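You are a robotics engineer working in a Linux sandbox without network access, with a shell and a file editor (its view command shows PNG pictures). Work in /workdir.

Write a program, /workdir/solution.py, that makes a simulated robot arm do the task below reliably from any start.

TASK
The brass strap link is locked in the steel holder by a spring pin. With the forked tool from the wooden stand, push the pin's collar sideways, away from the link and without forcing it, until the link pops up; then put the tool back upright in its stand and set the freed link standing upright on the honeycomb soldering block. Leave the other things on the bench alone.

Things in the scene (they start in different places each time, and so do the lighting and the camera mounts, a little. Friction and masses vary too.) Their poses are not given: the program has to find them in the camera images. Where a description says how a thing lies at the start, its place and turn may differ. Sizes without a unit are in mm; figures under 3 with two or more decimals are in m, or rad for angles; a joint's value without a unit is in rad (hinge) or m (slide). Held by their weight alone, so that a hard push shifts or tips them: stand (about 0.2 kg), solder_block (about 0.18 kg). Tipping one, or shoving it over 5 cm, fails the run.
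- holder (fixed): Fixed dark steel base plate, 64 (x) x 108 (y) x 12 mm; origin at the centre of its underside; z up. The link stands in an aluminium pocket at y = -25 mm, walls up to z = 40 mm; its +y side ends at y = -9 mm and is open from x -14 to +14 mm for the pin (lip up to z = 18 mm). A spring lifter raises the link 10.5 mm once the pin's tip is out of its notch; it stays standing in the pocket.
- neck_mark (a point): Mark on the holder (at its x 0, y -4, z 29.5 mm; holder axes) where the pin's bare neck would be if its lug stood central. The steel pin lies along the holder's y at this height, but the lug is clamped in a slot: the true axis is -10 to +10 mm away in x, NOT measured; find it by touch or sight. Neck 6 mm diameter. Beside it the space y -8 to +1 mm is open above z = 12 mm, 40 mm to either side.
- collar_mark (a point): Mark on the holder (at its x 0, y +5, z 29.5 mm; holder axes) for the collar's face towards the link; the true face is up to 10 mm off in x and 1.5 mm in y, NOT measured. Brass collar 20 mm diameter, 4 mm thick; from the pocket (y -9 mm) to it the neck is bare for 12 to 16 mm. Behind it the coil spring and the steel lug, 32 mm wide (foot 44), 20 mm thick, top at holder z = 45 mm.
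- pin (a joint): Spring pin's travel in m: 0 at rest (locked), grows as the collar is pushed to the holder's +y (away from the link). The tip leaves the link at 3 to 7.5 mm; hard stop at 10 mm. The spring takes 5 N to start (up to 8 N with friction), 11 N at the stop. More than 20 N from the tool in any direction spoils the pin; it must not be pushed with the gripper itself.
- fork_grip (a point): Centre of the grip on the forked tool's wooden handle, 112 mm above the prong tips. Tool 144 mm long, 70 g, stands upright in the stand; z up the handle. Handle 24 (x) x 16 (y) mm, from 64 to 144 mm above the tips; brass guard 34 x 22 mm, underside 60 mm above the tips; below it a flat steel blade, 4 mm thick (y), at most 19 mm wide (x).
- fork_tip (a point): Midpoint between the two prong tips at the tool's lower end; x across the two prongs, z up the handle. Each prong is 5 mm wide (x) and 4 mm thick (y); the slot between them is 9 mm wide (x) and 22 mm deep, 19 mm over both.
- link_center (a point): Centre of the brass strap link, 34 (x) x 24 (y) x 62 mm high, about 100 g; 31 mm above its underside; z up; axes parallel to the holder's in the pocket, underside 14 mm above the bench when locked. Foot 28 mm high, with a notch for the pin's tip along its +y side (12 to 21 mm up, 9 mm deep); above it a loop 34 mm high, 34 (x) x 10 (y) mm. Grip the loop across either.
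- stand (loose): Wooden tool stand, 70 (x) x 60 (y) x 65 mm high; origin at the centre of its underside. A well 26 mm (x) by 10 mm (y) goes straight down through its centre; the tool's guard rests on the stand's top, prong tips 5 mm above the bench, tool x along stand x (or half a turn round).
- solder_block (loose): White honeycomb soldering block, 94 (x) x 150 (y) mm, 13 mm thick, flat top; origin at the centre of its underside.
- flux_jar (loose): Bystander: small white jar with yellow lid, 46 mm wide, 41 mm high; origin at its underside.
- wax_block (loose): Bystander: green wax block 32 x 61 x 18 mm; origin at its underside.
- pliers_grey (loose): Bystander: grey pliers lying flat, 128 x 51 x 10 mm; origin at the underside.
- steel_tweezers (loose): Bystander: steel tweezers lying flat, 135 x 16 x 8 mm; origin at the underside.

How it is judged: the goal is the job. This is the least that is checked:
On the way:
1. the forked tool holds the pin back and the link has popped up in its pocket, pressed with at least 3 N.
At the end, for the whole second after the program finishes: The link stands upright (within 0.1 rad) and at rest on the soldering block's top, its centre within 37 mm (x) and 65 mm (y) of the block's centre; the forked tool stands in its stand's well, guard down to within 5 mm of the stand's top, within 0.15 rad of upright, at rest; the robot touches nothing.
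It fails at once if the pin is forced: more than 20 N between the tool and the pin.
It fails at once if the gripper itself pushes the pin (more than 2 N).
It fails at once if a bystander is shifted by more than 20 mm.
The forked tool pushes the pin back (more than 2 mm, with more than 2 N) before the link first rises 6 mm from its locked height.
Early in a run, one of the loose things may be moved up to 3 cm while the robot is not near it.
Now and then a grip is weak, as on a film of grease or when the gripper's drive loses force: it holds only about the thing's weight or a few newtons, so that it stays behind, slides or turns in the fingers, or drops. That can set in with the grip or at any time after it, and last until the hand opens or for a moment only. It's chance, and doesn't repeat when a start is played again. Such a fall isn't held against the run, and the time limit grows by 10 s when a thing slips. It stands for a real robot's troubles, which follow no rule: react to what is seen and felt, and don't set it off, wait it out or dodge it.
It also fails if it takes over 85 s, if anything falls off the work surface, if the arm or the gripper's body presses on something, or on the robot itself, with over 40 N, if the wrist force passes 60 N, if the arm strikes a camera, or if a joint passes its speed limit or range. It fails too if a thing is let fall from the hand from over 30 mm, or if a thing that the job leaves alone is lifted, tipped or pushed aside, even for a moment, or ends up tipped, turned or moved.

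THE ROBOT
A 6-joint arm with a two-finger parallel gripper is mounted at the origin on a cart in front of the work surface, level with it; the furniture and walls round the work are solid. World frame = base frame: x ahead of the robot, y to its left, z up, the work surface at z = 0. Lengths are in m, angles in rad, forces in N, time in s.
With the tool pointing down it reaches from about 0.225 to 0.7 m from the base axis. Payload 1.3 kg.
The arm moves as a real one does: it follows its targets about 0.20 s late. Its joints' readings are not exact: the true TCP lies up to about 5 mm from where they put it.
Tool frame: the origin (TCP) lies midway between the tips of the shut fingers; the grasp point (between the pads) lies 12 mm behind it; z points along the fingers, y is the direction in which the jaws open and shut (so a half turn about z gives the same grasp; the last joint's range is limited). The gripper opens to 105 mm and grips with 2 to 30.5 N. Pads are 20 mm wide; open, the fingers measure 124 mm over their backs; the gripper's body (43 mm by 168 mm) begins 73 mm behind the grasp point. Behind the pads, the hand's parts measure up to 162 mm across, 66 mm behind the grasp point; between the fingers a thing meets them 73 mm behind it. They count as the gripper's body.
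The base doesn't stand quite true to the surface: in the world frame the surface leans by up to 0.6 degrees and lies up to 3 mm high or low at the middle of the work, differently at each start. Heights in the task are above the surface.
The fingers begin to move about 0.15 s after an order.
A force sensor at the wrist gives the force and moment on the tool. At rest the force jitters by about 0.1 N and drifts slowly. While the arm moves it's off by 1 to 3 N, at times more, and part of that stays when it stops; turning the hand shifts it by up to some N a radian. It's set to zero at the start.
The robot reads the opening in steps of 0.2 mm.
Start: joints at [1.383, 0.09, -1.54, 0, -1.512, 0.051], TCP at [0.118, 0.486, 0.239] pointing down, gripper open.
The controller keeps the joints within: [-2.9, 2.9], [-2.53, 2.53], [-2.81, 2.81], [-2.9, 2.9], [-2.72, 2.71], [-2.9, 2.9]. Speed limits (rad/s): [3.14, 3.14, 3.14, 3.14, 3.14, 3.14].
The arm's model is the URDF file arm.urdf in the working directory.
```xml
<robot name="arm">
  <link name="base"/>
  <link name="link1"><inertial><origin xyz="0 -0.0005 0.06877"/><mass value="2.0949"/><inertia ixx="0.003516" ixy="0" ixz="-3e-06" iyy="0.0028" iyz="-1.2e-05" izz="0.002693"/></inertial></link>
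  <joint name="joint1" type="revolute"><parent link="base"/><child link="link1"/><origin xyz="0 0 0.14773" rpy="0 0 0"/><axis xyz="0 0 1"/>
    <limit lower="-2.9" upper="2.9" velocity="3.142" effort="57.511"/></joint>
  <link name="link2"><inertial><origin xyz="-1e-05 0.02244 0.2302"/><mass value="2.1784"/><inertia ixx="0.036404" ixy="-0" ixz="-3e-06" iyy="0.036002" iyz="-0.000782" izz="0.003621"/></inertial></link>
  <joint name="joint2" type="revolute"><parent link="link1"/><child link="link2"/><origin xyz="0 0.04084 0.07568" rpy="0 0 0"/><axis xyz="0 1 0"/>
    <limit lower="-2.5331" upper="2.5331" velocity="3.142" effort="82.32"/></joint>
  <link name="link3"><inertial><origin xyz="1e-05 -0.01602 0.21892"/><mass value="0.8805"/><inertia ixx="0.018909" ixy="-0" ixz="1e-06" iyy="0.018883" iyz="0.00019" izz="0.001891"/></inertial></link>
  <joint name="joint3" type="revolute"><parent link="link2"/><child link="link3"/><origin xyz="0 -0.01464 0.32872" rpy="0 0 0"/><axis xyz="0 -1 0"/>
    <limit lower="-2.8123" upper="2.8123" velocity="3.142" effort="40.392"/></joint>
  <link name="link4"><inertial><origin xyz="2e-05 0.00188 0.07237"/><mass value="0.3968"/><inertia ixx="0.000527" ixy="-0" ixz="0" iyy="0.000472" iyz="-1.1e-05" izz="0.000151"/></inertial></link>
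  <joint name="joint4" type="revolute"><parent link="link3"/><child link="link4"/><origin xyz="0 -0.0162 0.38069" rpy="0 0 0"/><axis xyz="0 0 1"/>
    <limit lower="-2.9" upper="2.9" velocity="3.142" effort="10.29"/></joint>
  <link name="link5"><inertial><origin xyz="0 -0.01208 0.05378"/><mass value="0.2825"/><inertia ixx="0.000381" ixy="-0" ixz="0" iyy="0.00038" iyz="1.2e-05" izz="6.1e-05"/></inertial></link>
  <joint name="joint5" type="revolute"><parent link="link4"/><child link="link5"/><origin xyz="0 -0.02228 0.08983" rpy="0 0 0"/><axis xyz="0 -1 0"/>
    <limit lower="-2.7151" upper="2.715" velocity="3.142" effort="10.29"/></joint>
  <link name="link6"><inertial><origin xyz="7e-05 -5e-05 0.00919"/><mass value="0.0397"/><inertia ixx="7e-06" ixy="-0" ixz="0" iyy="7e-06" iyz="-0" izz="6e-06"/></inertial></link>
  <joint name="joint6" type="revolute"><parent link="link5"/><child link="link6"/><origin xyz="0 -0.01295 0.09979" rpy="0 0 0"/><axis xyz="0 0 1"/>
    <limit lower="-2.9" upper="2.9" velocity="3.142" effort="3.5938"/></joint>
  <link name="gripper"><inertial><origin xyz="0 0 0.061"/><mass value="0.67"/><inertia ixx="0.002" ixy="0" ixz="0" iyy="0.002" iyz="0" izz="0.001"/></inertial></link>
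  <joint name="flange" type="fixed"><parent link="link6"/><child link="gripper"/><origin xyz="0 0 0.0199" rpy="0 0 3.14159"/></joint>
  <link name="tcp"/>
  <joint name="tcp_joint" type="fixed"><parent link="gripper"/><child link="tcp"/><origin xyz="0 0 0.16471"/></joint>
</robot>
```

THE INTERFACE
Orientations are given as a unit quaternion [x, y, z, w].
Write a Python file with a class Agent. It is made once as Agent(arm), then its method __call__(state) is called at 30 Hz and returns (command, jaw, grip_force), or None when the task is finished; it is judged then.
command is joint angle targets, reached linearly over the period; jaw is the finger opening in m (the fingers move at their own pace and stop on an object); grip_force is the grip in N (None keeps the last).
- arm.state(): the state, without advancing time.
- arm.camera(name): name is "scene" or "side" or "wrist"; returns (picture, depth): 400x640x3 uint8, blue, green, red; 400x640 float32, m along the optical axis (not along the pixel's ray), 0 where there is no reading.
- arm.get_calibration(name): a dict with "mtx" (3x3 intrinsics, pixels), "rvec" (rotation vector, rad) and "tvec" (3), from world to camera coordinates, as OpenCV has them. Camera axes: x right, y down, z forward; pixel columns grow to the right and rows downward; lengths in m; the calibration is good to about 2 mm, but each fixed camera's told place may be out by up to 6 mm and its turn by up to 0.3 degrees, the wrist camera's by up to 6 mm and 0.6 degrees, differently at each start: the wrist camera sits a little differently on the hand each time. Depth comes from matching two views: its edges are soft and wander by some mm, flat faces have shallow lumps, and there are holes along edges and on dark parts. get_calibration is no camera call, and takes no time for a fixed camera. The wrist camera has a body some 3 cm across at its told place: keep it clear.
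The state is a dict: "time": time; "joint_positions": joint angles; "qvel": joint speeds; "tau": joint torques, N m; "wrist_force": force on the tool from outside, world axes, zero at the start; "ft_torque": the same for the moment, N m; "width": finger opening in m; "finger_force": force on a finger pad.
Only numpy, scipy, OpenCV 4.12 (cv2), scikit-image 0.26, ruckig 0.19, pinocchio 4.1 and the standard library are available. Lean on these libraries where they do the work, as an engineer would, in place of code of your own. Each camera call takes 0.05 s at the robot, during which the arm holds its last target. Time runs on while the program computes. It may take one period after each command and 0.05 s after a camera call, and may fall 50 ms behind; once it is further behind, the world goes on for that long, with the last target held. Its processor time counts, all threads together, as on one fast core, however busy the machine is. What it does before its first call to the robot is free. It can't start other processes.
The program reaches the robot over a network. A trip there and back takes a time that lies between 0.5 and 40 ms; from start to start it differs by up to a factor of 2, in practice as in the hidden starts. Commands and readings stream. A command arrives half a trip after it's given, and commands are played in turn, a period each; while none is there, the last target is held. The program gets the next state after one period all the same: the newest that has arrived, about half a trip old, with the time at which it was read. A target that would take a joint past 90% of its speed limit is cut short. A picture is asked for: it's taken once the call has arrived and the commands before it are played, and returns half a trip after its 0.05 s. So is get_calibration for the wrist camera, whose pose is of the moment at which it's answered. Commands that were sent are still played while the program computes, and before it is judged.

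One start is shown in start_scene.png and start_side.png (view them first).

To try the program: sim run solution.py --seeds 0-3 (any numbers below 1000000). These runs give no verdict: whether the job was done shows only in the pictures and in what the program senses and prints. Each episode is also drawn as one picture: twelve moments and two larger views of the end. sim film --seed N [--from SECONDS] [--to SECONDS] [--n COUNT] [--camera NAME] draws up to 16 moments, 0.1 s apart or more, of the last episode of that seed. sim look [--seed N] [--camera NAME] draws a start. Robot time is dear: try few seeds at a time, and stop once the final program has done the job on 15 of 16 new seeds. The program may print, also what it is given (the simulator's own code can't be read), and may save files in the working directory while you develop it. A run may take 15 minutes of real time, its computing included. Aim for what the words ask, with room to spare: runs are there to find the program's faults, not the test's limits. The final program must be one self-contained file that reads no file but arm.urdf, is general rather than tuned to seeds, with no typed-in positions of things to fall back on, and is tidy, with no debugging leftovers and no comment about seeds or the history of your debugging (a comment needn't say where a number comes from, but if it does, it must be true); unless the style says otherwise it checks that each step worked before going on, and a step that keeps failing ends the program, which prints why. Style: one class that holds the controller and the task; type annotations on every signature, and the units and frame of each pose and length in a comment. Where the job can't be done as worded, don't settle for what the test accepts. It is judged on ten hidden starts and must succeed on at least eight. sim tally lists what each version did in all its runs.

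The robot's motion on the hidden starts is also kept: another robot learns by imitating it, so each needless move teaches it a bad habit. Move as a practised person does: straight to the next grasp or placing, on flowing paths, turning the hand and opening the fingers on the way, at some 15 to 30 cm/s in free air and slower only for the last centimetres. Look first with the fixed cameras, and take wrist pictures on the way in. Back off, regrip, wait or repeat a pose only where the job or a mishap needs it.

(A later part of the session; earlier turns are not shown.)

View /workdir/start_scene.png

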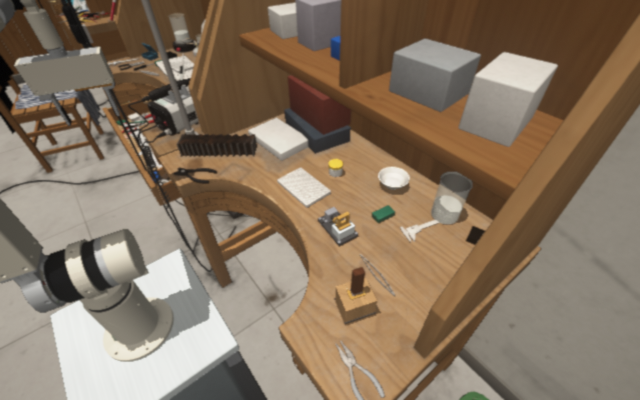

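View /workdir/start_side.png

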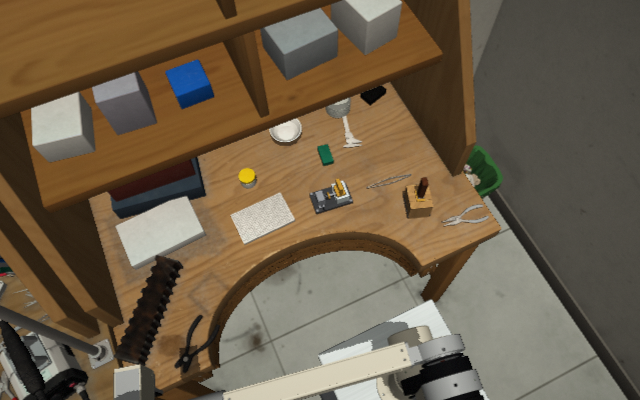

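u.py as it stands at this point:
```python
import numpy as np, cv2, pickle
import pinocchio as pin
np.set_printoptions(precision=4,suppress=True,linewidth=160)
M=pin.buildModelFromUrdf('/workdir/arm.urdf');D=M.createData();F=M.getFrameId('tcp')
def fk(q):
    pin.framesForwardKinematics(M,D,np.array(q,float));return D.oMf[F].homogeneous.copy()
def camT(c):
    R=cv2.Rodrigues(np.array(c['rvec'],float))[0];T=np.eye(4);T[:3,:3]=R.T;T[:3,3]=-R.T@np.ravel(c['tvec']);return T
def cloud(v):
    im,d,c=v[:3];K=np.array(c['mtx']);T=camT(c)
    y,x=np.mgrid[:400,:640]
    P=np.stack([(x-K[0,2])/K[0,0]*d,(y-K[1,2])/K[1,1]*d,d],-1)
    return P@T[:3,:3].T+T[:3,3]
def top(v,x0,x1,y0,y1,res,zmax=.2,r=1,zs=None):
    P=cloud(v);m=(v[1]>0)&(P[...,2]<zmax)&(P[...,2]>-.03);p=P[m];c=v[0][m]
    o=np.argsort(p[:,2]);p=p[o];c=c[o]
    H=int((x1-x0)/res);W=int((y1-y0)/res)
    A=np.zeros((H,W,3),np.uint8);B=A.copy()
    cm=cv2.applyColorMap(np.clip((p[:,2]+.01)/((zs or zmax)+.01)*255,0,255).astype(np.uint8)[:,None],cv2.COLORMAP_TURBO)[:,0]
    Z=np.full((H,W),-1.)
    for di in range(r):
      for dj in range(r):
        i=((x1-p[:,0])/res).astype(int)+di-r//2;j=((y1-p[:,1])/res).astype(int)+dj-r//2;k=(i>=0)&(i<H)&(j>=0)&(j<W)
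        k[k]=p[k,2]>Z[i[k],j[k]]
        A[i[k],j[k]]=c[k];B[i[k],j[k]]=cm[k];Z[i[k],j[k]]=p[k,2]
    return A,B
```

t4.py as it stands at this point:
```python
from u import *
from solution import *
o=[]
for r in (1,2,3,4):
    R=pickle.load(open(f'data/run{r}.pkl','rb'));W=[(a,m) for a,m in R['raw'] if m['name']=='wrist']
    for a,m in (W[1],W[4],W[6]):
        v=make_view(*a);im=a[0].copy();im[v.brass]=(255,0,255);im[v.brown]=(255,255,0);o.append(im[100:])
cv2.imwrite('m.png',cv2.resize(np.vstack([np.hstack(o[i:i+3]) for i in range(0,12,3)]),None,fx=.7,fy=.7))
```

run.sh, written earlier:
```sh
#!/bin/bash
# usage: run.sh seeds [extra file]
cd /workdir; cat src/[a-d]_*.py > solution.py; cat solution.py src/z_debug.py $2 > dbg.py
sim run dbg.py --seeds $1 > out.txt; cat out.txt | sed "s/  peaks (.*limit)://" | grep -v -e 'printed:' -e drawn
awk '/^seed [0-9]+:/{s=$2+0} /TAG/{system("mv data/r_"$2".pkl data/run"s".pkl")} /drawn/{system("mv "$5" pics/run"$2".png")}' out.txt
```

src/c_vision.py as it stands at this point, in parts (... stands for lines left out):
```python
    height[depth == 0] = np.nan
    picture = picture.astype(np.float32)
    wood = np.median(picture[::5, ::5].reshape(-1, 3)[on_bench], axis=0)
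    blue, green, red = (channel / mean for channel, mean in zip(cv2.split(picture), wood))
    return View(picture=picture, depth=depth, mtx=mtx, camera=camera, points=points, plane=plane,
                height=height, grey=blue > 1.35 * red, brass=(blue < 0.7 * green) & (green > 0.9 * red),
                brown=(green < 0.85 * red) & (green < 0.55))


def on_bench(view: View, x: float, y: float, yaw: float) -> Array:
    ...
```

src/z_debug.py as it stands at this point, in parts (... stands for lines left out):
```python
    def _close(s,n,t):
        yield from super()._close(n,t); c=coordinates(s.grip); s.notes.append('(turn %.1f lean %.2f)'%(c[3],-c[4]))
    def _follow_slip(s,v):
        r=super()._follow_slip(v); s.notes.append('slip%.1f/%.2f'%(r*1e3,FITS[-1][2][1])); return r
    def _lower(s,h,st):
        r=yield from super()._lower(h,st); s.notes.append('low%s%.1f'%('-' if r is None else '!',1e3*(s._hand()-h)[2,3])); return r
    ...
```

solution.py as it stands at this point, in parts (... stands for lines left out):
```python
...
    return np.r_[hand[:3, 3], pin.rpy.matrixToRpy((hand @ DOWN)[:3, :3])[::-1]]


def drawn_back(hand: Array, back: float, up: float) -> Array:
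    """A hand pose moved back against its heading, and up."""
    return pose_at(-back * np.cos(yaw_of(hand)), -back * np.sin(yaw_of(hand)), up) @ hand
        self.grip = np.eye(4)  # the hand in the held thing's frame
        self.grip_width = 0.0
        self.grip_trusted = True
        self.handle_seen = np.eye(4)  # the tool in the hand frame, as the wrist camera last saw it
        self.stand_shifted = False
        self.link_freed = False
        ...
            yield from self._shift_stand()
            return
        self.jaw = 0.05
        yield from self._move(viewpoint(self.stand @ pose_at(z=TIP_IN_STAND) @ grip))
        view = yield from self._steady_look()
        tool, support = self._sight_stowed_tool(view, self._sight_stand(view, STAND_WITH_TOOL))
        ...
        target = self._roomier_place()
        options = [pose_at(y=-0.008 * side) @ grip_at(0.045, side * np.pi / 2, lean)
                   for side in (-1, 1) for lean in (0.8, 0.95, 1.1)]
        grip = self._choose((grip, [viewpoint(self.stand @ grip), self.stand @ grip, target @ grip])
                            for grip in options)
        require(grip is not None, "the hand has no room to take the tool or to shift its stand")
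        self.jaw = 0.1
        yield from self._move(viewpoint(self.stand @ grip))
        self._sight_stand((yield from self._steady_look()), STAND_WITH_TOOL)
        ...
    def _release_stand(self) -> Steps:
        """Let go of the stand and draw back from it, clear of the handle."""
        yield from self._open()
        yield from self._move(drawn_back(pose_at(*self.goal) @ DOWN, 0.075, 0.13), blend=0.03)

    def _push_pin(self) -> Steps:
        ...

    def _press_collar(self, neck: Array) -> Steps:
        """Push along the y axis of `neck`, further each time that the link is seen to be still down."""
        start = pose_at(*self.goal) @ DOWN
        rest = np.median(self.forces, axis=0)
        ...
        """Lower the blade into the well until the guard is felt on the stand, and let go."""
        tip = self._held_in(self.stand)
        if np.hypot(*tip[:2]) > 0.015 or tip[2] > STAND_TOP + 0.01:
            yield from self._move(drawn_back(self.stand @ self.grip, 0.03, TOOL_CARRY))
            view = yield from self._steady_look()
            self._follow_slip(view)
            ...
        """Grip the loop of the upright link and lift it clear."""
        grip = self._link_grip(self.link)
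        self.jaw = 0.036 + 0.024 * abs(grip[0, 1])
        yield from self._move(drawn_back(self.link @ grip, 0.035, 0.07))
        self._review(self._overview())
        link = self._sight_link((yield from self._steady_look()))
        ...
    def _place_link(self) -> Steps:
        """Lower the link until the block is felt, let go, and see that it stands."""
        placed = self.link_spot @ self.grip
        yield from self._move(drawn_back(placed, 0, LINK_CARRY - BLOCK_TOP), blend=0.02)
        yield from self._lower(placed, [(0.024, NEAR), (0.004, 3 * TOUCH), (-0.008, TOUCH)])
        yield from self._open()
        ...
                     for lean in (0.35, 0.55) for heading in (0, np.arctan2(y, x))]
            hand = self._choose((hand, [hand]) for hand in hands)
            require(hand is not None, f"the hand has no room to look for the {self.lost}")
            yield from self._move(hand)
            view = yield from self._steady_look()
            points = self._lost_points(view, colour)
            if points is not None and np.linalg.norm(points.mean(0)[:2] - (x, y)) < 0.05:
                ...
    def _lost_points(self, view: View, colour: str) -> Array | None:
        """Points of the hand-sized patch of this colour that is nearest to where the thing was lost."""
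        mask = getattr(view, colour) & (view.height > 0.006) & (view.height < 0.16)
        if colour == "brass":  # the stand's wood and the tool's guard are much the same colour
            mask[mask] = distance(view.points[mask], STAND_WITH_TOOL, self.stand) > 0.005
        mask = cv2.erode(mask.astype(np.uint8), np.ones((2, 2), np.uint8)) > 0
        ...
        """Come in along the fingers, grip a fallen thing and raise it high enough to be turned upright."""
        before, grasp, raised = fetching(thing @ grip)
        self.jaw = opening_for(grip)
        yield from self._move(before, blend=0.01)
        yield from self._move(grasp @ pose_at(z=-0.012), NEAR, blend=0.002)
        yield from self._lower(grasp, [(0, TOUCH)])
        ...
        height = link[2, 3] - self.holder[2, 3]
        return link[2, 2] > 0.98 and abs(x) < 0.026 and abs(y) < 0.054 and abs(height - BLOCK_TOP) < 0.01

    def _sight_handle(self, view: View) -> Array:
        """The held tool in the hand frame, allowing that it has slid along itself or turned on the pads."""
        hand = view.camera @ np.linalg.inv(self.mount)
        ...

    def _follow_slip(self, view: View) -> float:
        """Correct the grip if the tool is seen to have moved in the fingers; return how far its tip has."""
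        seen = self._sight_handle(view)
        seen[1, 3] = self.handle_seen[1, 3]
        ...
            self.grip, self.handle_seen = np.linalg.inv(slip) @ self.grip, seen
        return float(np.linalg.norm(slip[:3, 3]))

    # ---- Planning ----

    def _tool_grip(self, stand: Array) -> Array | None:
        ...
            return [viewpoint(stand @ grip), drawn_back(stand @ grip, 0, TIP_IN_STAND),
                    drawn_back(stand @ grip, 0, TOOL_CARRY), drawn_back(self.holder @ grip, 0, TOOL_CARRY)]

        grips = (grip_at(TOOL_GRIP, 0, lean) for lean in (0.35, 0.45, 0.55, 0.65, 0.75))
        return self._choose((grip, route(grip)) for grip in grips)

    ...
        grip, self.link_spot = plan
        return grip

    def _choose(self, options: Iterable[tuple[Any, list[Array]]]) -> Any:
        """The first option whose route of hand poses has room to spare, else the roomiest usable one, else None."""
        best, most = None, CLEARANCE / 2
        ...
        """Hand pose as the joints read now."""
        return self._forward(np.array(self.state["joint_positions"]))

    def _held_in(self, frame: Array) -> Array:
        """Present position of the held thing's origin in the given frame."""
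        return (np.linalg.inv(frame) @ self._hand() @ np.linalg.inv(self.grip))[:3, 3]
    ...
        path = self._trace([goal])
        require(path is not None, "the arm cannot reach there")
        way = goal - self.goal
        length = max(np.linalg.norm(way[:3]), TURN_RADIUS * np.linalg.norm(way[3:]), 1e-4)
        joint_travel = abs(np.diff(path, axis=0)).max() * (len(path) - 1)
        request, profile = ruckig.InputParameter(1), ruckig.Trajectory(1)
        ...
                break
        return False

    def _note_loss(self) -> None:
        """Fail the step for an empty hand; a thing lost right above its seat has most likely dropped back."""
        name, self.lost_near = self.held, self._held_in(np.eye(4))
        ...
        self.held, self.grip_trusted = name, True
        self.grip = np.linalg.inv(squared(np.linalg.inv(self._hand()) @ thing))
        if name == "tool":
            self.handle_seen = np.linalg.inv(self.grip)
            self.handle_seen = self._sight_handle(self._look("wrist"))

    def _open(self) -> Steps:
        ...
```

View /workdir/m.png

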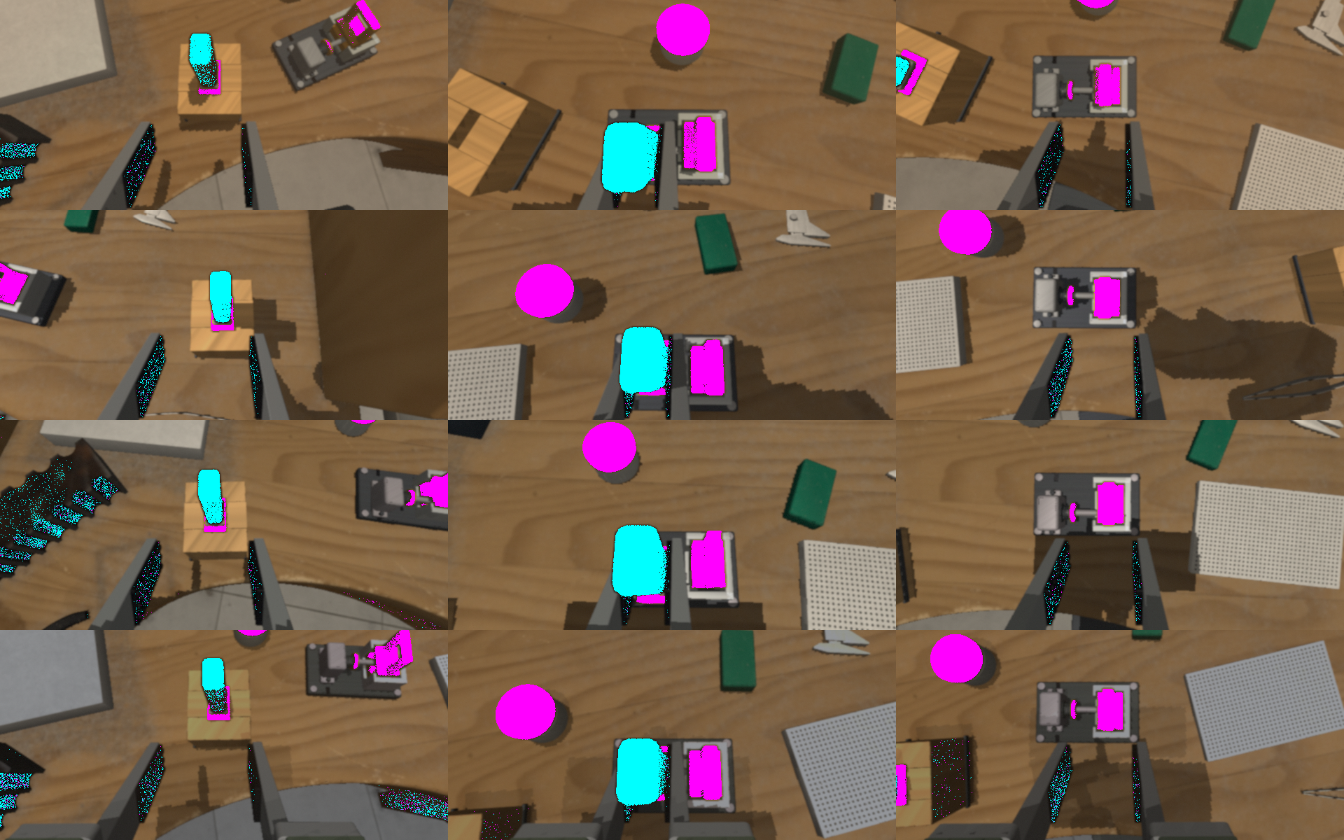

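```bash
cd /workdir; cat > t4.py <<'E'
from u import *
from solution import *
for r in (1,2,3,4):
    R=pickle.load(open(f'data/run{r}.pkl','rb'));W=[(a,m) for a,m in R['raw'] if m['name']=='wrist']
    for a,m in (W[3],W[4],W[6],W[-1],R['raw'][2]):
        v=make_view(*a);w=np.median(v.picture[abs(v.height)<.002],0);n=cv2.blur(v.picture,(3,3))/w;k=cv2.erode(v.brass.astype(np.uint8),np.ones((3,3)))>0
        d=np.linalg.norm(v.points-R['holder'][:3,3],axis=2);f=lambda k:np.percentile(np.c_[n[k,1]/n[k,2],n[k,0]/n[k,1]],[3,97],axis=0).T.ravel().round(2) if k.any() else None
        print(r,w,v.plane,'link',f(k&(d<.1)&(v.height>.045)),'lid',f(k&(d>.1)&(d<.3)&(abs(v.height-.04)<.006)))
E
python t4.py
```

```text
1 [ 62.  97. 130.] [-0.0201 -0.0065  0.0031] link [0.92 0.93 0.65 0.67] lid [1.04 1.05 0.2  0.31]
1 [ 62.  97. 131.] [-0.0201 -0.0072  0.0043] link [0.92 0.94 0.62 0.66] lid [1.05 1.06 0.18 0.29]
1 [ 63.  98. 132.] [-0.021  -0.0018  0.0043] link [0.93 0.94 0.63 0.66] lid [1.04 1.05 0.18 0.27]
1 [ 54.  84. 113.] [-0.0163  0.0035  0.0033] link None lid [0.93 0.94 0.64 0.68]
1 [ 89. 139. 184.] [-0.0098 -0.0013  0.0076] link [0.95 0.96 0.58 0.58] lid [1.17 1.2  0.16 0.19]
2 [ 61.  92. 119.] [-0.0118 -0.003  -0.0003] link [0.93 0.95 0.57 0.6 ] lid [1.04 1.09 0.09 0.2 ]
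2 [ 63.  94. 122.] [-0.011  -0.0036  0.0001] link [0.94 0.95 0.55 0.6 ] lid [1.04 1.15 0.08 0.21]
2 [ 67. 100. 130.] [-0.0111  0.0025  0.    ] link [0.95 1.11 0.58 0.61] lid [1.05 1.17 0.09 0.22]
2 [ 60.  89. 117.] [-0.0113 -0.004   0.0032] link None lid [0.97 1.07 0.08 0.59]
2 [ 96. 143. 182.] [ 0.0123  0.0111 -0.0119] link [0.92 1.07 0.56 0.59] lid [1.13 1.18 0.16 0.22]
3 [ 65.  96. 123.] [-0.0042 -0.0025 -0.0076] link [0.95 0.96 0.58 0.61] lid [1.04 1.05 0.1  0.23]
3 [ 66. 100. 128.] [-0.0038 -0.0035 -0.0063] link [0.95 0.97 0.59 0.62] lid [1.04 1.05 0.1  0.23]
3 [ 67. 101. 130.] [-0.0046  0.0045 -0.0064] link [0.96 0.97 0.6  0.62] lid [1.05 1.06 0.1  0.24]
3 [ 65.  96. 123.] [-0.002   0.0088 -0.0064] link None lid [0.96 0.97 0.59 0.62]
3 [ 85. 128. 166.] [ 0.0137 -0.0022 -0.0086] link [0.94 1.   0.56 0.59] lid [1.11 1.14 0.16 0.24]
4 [ 62.  93. 122.] [-0.0225 -0.0101  0.0073] link [1.01 1.15 0.58 0.6 ] lid [1.08 1.33 0.08 0.21]
4 [ 62.  94. 123.] [-0.022  -0.0105  0.0085] link [0.97 1.18 0.58 0.61] lid [1.05 1.33 0.07 0.21]
4 [ 63.  96. 125.] [-0.0216 -0.0036  0.0075] link [0.98 1.24 0.59 0.62] lid [1.04 1.33 0.06 0.2 ]
4 [ 63.  95. 125.] [-0.021  -0.0036  0.0073] link [0.99 1.25 0.58 0.62] lid [1.05 1.34 0.07 0.2 ]
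4 [ 94. 144. 186.] [-0.0041  0.0016 -0.0036] link [0.98 1.06 0.57 0.6 ] lid [1.25 1.31 0.2  0.25]
```

```bash
cd /workdir; python - <<'E'
s=open('src/c_vision.py').read()
s=s.replace("zip(cv2.split(picture), wood))","zip(cv2.split(cv2.blur(picture, (3, 3))), wood))")
s=s.replace("""grey=blue > 1.35 * red, brass=(blue < 0.7 * green) & (green > 0.9 * red),
                brown=(green < 0.85 * red) & (green < 0.55))""","""grey=blue > 1.35 * red,
                brass=(blue > 0.4 * green) & (blue < 0.78 * green) & (green > 0.87 * red) & (red > 0.3),
                brown=(green < 0.87 * red) & (green < 0.7) & (red > 0.25))""")
open('src/c_vision.py','w').write(s)
s=open('src/d_agent.py').read()
s=s.replace("  # the stand's wood and the tool's guard are much the same colour","  # not the tool's guard")
open('src/d_agent.py','w').write(s)
E
./run.sh 0,4,5,6,7,59
```

```text
seed 0: ran (34.31 s, 0.68 s of it while the program computed)
 {'wrist_N': 10.54, 'joint_speed': 0.59}
    Done: the tool is in its stand and the link stands on the block.
    TAG 028042 _survey@0.0 _take_tool@0.3 (turn -1.6 lean 1.10) _release_stand@6.6 _take_tool@7.5 (turn 0.0 lean 0.76) slip0.1/0.80 _push_pin@14.3 slip0.4/0.14 low--9.5 slip1.6/0.40 _stow_tool@21.4 slip0.7/0.80 low!1.0 _take_link@26.1 (turn 0.0 lean 0.35) _place_link@29.4 low!1.7
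seed 4: ran (23.83 s, 0.19 s of it while the program computed)
 {'wrist_N': 9.31, 'joint_speed': 0.3}
    Done: the tool is in its stand and the link stands on the block.
    TAG 181387 _survey@0.0 _take_tool@0.3 (turn 0.0 lean 0.57) slip0.4/0.92 _push_pin@5.1 slip0.3/0.90 low--9.5 slip0.7/0.90 _stow_tool@11.5 slip0.0/0.90 low!-0.1 _take_link@16.0 (turn 0.0 lean 0.35) _place_link@19.2 low!1.1
seed 5: ran (32.72 s, 0.43 s of it while the program computed)
 {'wrist_N': 9.91, 'joint_speed': 0.59}
    Done: the tool is in its stand and the link stands on the block.
    TAG 097130 _survey@0.0 _take_tool@0.3 (turn -1.6 lean 0.80) _release_stand@6.7 _take_tool@7.6 (turn 0.0 lean 0.36) slip2.7/0.40 _push_pin@12.3 slip0.1/0.80 low--9.4 slip0.9/0.83 _stow_tool@19.3 slip0.5/0.12 low!2.4 _take_link@24.2 (turn 0.0 lean 0.35) _place_link@27.8 low!2.7
seed 6: ran (27.8 s, 0.26 s of it while the program computed)
 {'wrist_N': 10.84, 'joint_speed': 0.42}
    Done: the tool is in its stand and the link stands on the block.
    TAG 253553 _survey@0.0 _take_tool@0.3 (turn 0.0 lean 0.36) slip0.6/0.44 _push_pin@6.3 slip3.4/0.42 low!5.5 low--9.2 slip1.5/0.80 _stow_tool@14.4 slip3.8/0.88 low!-0.2 _take_link@19.2 (turn 0.0 lean 0.35) _place_link@22.8 low!0.8
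seed 7: ran (24.1 s, 0.4 s of it while the program computed)
 {'wrist_N': 9.74, 'joint_speed': 0.31}
    Done: the tool is in its stand and the link stands on the block.
    TAG 856674 _survey@0.0 _take_tool@0.3 (turn 0.0 lean 0.36) slip0.8/0.90 _push_pin@5.2 slip0.7/0.85 low--9.5 slip1.5/0.79 _stow_tool@11.6 slip0.7/0.84 low!-1.2 _take_link@16.1 (turn 0.0 lean 0.35) _place_link@19.4 low!-2.3
seed 59: stopped at 8.43 s: the arm or the gripper's body pressed on something with over 40 N (arm wrist2 on hutch_b_c2) (8.43 s, 0.27 s of it while the program computed)
 {'wrist_N': 7.97, 'joint_speed': 0.45}
6 run
```

```bash
cd /workdir; cat > t5.py <<'E'
from u import *
from solution import *
exec(open('draw.py').read())
o=[]
for r in (0,5,6):
    R=pickle.load(open(f'data/run{r}.pkl','rb'));seen=set()
    for i,sh,(p,s),n in R['fits']:
        if n.startswith('_sight_handle') and i not in seen:
            seen.add(i);v=make_view(*R['raw'][i][0]);v.picture*=1.5;im=draw(v,[(sh,p)],320);cv2.putText(im,'%.2f'%s,(5,15),0,.5,(255,255,255));o.append(im)
    d=v.depth[220:400,170:350];o.append(cv2.resize(cv2.applyColorMap(np.clip((d-.06)/.14*255,0,255).astype(np.uint8),cv2.COLORMAP_TURBO),(320,320)))
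cv2.imwrite('m.png',np.vstack([np.hstack(o[i:i+6]) for i in range(0,18,6)]))
E
python t5.py
```

View /workdir/m.png

View /workdir/pics/run59.png

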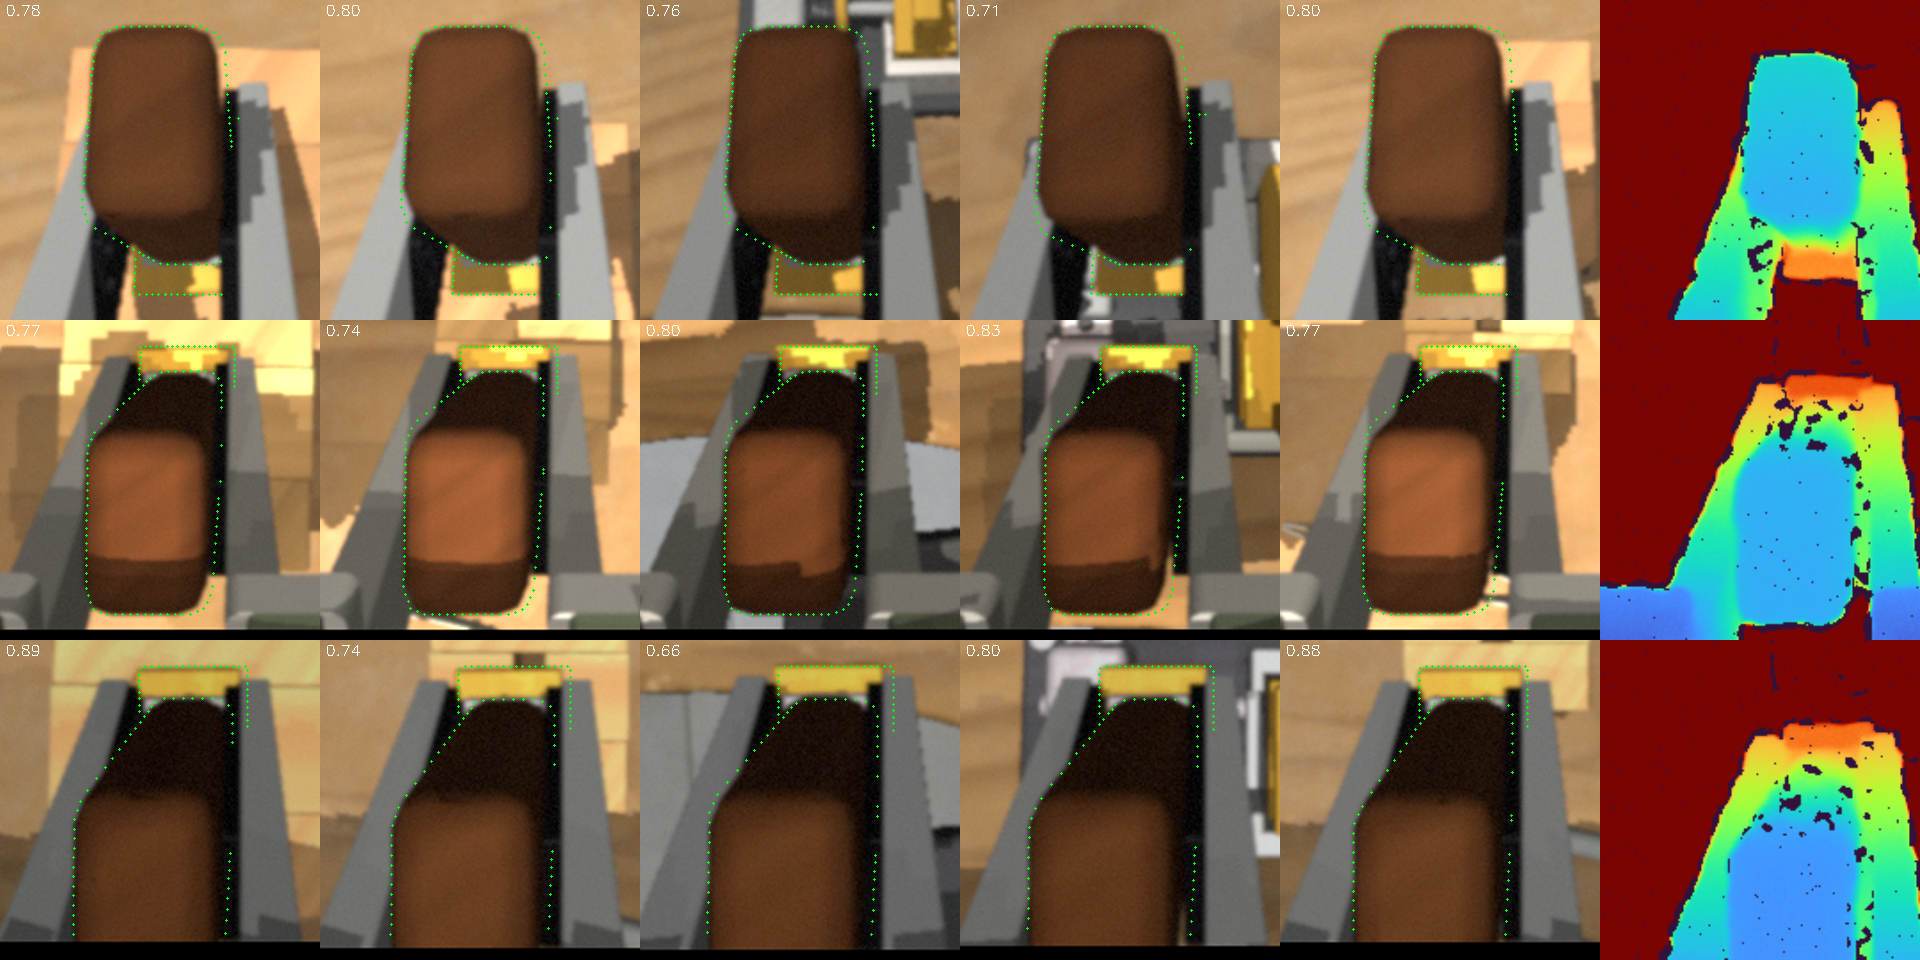

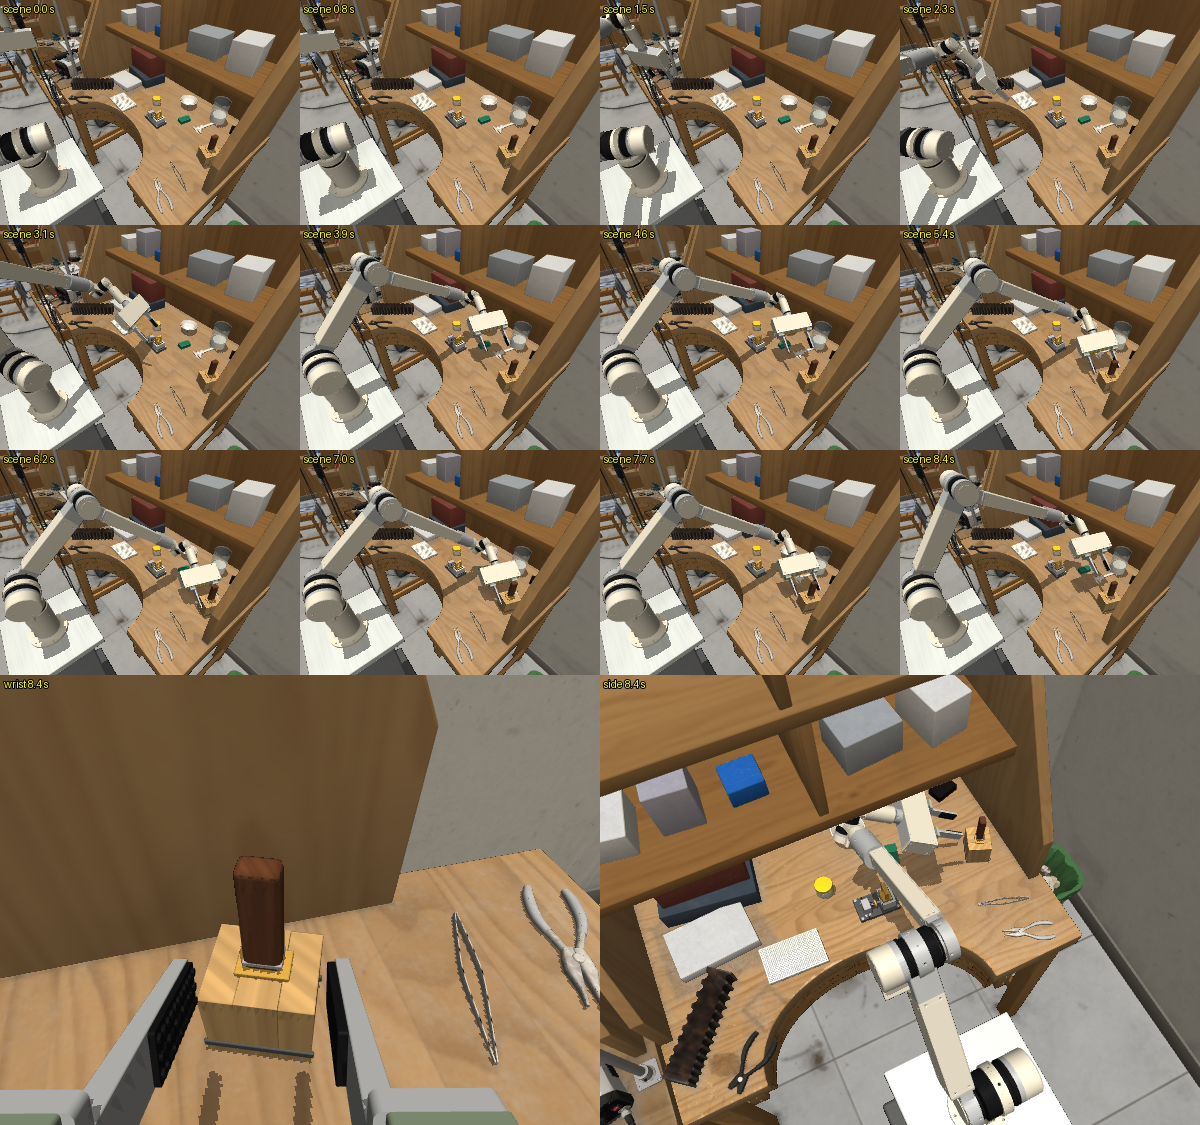

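```bash
cd /workdir; python - <<'E'
s=open('src/d_agent.py').read()
def sub(a,b,new):
    global s
    i=s.index(a);j=s.index(b,i) if b else len(s);s=s[:i]+new+s[j:]
def rep(a,b):
    global s
    assert a in s,a; s=s.replace(a,b)
sub('    def _sight_handle','    # ---- Planning','''    def _sight_handle(self, view: View) -> Array | None:
        """Centre of the held handle's end face, from the middle of the pads in hand axes, if it is in view."""
        pivot = view.camera @ np.linalg.inv(self.mount) @ pose_at(z=-GRIP_DEPTH)
        points = apply(np.linalg.inv(pivot), view.points[view.brown & (view.depth > 0) & (view.depth < 0.18)])
        points = points[abs(points[:, 1]) < 0.005] * (1, 0, 1)
        if len(points) < 300:
            return None
        centre = self.grip[2, :3]  # at first only the direction of the handle
        for _ in range(4):
            along = points @ centre / np.linalg.norm(centre)
            centre = points[along > np.percentile(along, 90) - 0.002].mean(0)
        return centre

    def _follow_slip(self, view: View) -> float:
        """Correct the grip if the tool has slid or turned on the pads; return how far its tip has moved."""
        before, now = self.handle_end, self._sight_handle(view)
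        if before is None or now is None:
            return 0.0
        turn = np.arctan2(np.cross(before, now)[1], before @ now)
        slide = np.linalg.norm(now) - np.linalg.norm(before)
        pivot = pose_at(z=-GRIP_DEPTH)
        grip = pose_at(z=-slide) @ self.grip @ pivot @ pose_at(pitch=-turn) @ np.linalg.inv(pivot)
        moved = float(np.linalg.norm((self.grip @ np.linalg.inv(grip))[:3, 3]))
        if moved > SLIP / 2:
            self.grip, self.handle_end = grip, now
        return moved

''')
rep('''            self.handle_seen = np.linalg.inv(self.grip)
            self.handle_seen = self._sight_handle''','''            self.handle_end = self._sight_handle''')
rep("self.handle_seen = np.eye(4)  # the tool in the hand frame, as the wrist camera last saw it","self.handle_end = None  # where _sight_handle saw it with this grip")
rep("(0.35, 0.45, 0.55, 0.65, 0.75)","(0.5, 0.58, 0.66, 0.75)")
sub('    def _choose','    def _room','''    def _choose(self, options: Iterable[tuple[Any, list[Array]]], enough: float = CLEARANCE) -> Any:
        """The first option whose route of hand poses has enough room, else the roomiest usable one, else None."""
        best, most = None, CLEARANCE / 2
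        for option, hands in options:
            places = [coordinates(hand) for hand in hands]
            between = (pose_at(*place) @ DOWN for start, end in itertools.pairwise(places)
                       for place in np.linspace(start, end, 2 + int(span_of(end - start) / 0.025))[1:-1])
            room = np.inf
            for hand in itertools.chain(hands, between):
                room = min(room, self._room(hand))
                if room <= most:
                    break
            if room > most and self._trace(places) is not None:
                best, most = option, room
                if room > enough:
                    break
        return best

''')
rep("length = max(np.linalg.norm(way[:3]), TURN_RADIUS * np.linalg.norm(way[3:]), 1e-4)","length = max(span_of(way), 1e-4)")
rep('    def _note_loss','''    def _travel(self, hand: Array, blend: float = 0.0) -> Steps:
        """Move through free air: straight if there is room, else on a swing nearer the base."""
        start = self._aim()
        start_in, end_in = (pose_at(*-0.25 * pose[:2, 3]) @ pose for pose in (start, hand))
        detours = ([], [end_in], [start_in], [start_in, end_in])
        for via in self._choose(((detour, [start, *detour, hand]) for detour in detours), enough=0.0) or []:
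            yield from self._move(via, blend=0.04)
        yield from self._move(hand, blend=blend)

    def _note_loss''')
rep('    def _held_in','''    def _aim(self) -> Array:
        """Hand pose at the end of the moves begun so far."""
        return pose_at(*self.goal)@DOWN

    def _held_in''')
s=s.replace("pose_at(*self.goal) @ DOWN","self._aim()").replace("pose_at(*self.goal)@DOWN","pose_at(*self.goal) @ DOWN")
s=s.replace("self._move(viewpoint(","self._travel(viewpoint(")
rep("self._move(drawn_back(self._aim(), 0.075, 0.13), blend=0.03)","self._move(viewpoint(self._aim()), blend=0.02)")
rep('''[viewpoint(self.stand @ grip), self.stand @ grip, target @ grip])
                            for grip in options)''','''[viewpoint(self.stand @ grip), self.stand @ grip, target @ grip,
                                    viewpoint(target @ grip)]) for grip in options)''')
rep("self._move(drawn_back(self.stand @ self.grip, 0.03, TOOL_CARRY))","self._travel(drawn_back(self.stand @ self.grip, 0.03, TOOL_CARRY))")
rep("self._move(drawn_back(self.link @ grip, 0.035, 0.07))","self._travel(drawn_back(self.link @ grip, 0.035, 0.07))")
rep("self._move(drawn_back(placed, 0, LINK_CARRY - BLOCK_TOP), blend=0.02)","self._travel(drawn_back(placed, 0, LINK_CARRY - BLOCK_TOP), blend=0.02)")
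rep("            yield from self._move(hand)\n","            yield from self._travel(hand)\n")
rep("self._move(before, blend=0.01)","self._travel(before, blend=0.01)")
open('src/d_agent.py','w').write(s)
s=open('src/c_vision.py').read()
rep("def drawn_back",'''def span_of(way: Array) -> float:
    """Length of a change of coordinates, counting a turn by the sweep of the wrist."""
    return max(np.linalg.norm(way[:3]), TURN_RADIUS * np.linalg.norm(way[3:]))


def drawn_back''')
open('src/c_vision.py','w').write(s)
s=open('src/z_debug.py').read()
rep("'slip%.1f/%.2f'%(r*1e3,FITS[-1][2][1])","'slip%.1f'%(r*1e3)")
open('src/z_debug.py','w').write(s)
E
cat src/[a-d]_*.py > solution.py
cat > t6.py <<'E'
from u import *
from solution import *
import sys
for r in sys.argv[1:]:
    R=pickle.load(open(f'data/run{r}.pkl','rb'));A=Agent.__new__(Agent);o=[]
    for a,m in R['raw']:
        if m['held']=='tool': A.mount=m['mount'];A.grip=m['grip'];o.append((A._sight_handle(make_view(*a))[[0,2]]*1e3).round(1))
    print(r,*o,(np.linalg.inv(A.grip@pose_at(z=-GRIP_DEPTH))@[0,0,.144,1])[[0,2]]*1e3)
E
python t6.py 0 1 2 3 4 5 6 7; ./run.sh 59,8,9,10,11,12
```

```text
0 [ 35.1 -37.9] [ 35.3 -37.7] [ 35.2 -37.8] [ 34.8 -38.1] [ 34.9 -37.9] [ 35.3997 -38.3822]
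1 [ 29.4 -43.6] [ 29.4 -43.7] [ 29.5 -43.5] [ 29.2 -43.7] [ 27.9276 -43.0646]
2 [ 31.1 -40.6] [ 31.3 -40.4] [ 30.8 -40.8] [ 31.1 -40.5] [ 31.1087 -40.8448]
3 [ 33.3 -42.3] [ 33.2 -42.4] [ 33.5 -42.2] [ 33.1 -42.4] [ 31.5949 -40.9742]
4 [ 28.9 -44.5] [ 28.9 -44.5] [ 28.8 -44.6] [ 28.8 -44.5] [ 28.8 -44.5] [ 27.6582 -43.3008]
5 [ 18.9 -49.8] [ 18.8 -49.8] [ 19.7 -49.5] [ 19.5 -49.5] [ 18.9 -49.7] [ 19.5687 -49.713 ]
6 [ 22.1 -48.6] [ 22.1 -48.7] [ 22.2 -48.6] [ 22.1 -48.6] [ 21.9 -48.7] [ 19.579  -50.7362]
7 [ 20.8 -46.8] [ 21.  -46.7] [ 20.9 -46.8] [ 21.1 -46.7] [ 20.9 -46.8] [ 17.4033 -47.4445]
seed 59: ran (36.08 s, 0.54 s of it while the program computed)
 {'wrist_N': 10.31, 'joint_speed': 0.58}
    Done: the tool is in its stand and the link stands on the block.
    TAG 786765 _survey@0.0 _take_tool@0.3 (turn -1.6 lean 1.10) _release_stand@7.3 _take_tool@8.2 (turn 0.0 lean 0.76) slip0.0 _push_pin@15.4 slip0.2 low--9.5 slip0.4 _stow_tool@22.5 slip0.4 low!0.0 _take_link@27.4 (turn 0.0 lean 0.35) _place_link@30.9 low!-1.6
seed 8: ran (23.84 s, 0.17 s of it while the program computed)
 {'wrist_N': 9.36, 'joint_speed': 0.4}
    Done: the tool is in its stand and the link stands on the block.
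    TAG 902051 _survey@0.0 _take_tool@0.3 (turn 0.0 lean 0.51) slip0.2 _push_pin@5.0 slip0.1 low--9.5 slip0.1 _stow_tool@11.6 slip0.4 low!-0.4 _take_link@16.0 (turn 0.0 lean 0.35) _place_link@19.3 low!4.2
seed 9: ran (25.47 s, 0.12 s of it while the program computed)
 {'wrist_N': 10.15, 'joint_speed': 0.4}
    Done: the tool is in its stand and the link stands on the block.
    TAG 037065 _survey@0.0 _take_tool@0.3 (turn 0.0 lean 0.58) slip0.1 _push_pin@6.1 slip0.0 low--9.5 slip0.4 _stow_tool@12.7 slip0.1 low!0.6 _take_link@17.3 (turn 0.0 lean 0.35) _place_link@20.6 low!-0.8
seed 10: ran (24.66 s, 0.18 s of it while the program computed)
 {'wrist_N': 9.91, 'joint_speed': 0.25}
    Done: the tool is in its stand and the link stands on the block.
    TAG 940429 _survey@0.0 _take_tool@0.3 (turn 0.0 lean 0.52) slip0.1 _push_pin@5.0 slip0.4 low--9.5 slip0.0 _stow_tool@11.7 slip0.3 low!-0.2 _take_link@16.4 (turn 0.0 lean 0.35) _place_link@19.9 low!-0.2
seed 11: ran (24.18 s, 0.12 s of it while the program computed)
 {'wrist_N': 8.97, 'joint_speed': 0.21}
    Done: the tool is in its stand and the link stands on the block.
    TAG 873381 _survey@0.0 _take_tool@0.3 (turn 0.0 lean 0.51) slip0.1 _push_pin@5.1 slip0.5 low--9.5 slip0.4 _stow_tool@11.6 slip0.2 low!-0.6 _take_link@16.2 (turn 0.0 lean 0.35) _place_link@19.6 low!0.3
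seed 12: ran (25.27 s, 0.11 s of it while the program computed)
 {'wrist_N': 12.63, 'joint_speed': 0.58}
    Done: the tool is in its stand and the link stands on the block.
    TAG 145008 _survey@0.0 _take_tool@0.3 (turn 0.0 lean 0.58) slip0.1 _push_pin@5.9 slip0.2 low--9.5 slip0.3 _stow_tool@12.2 slip0.1 low!0.1 _take_link@16.7 (turn 0.0 lean 0.35) _place_link@20.0 low!-0.7
6 run
```

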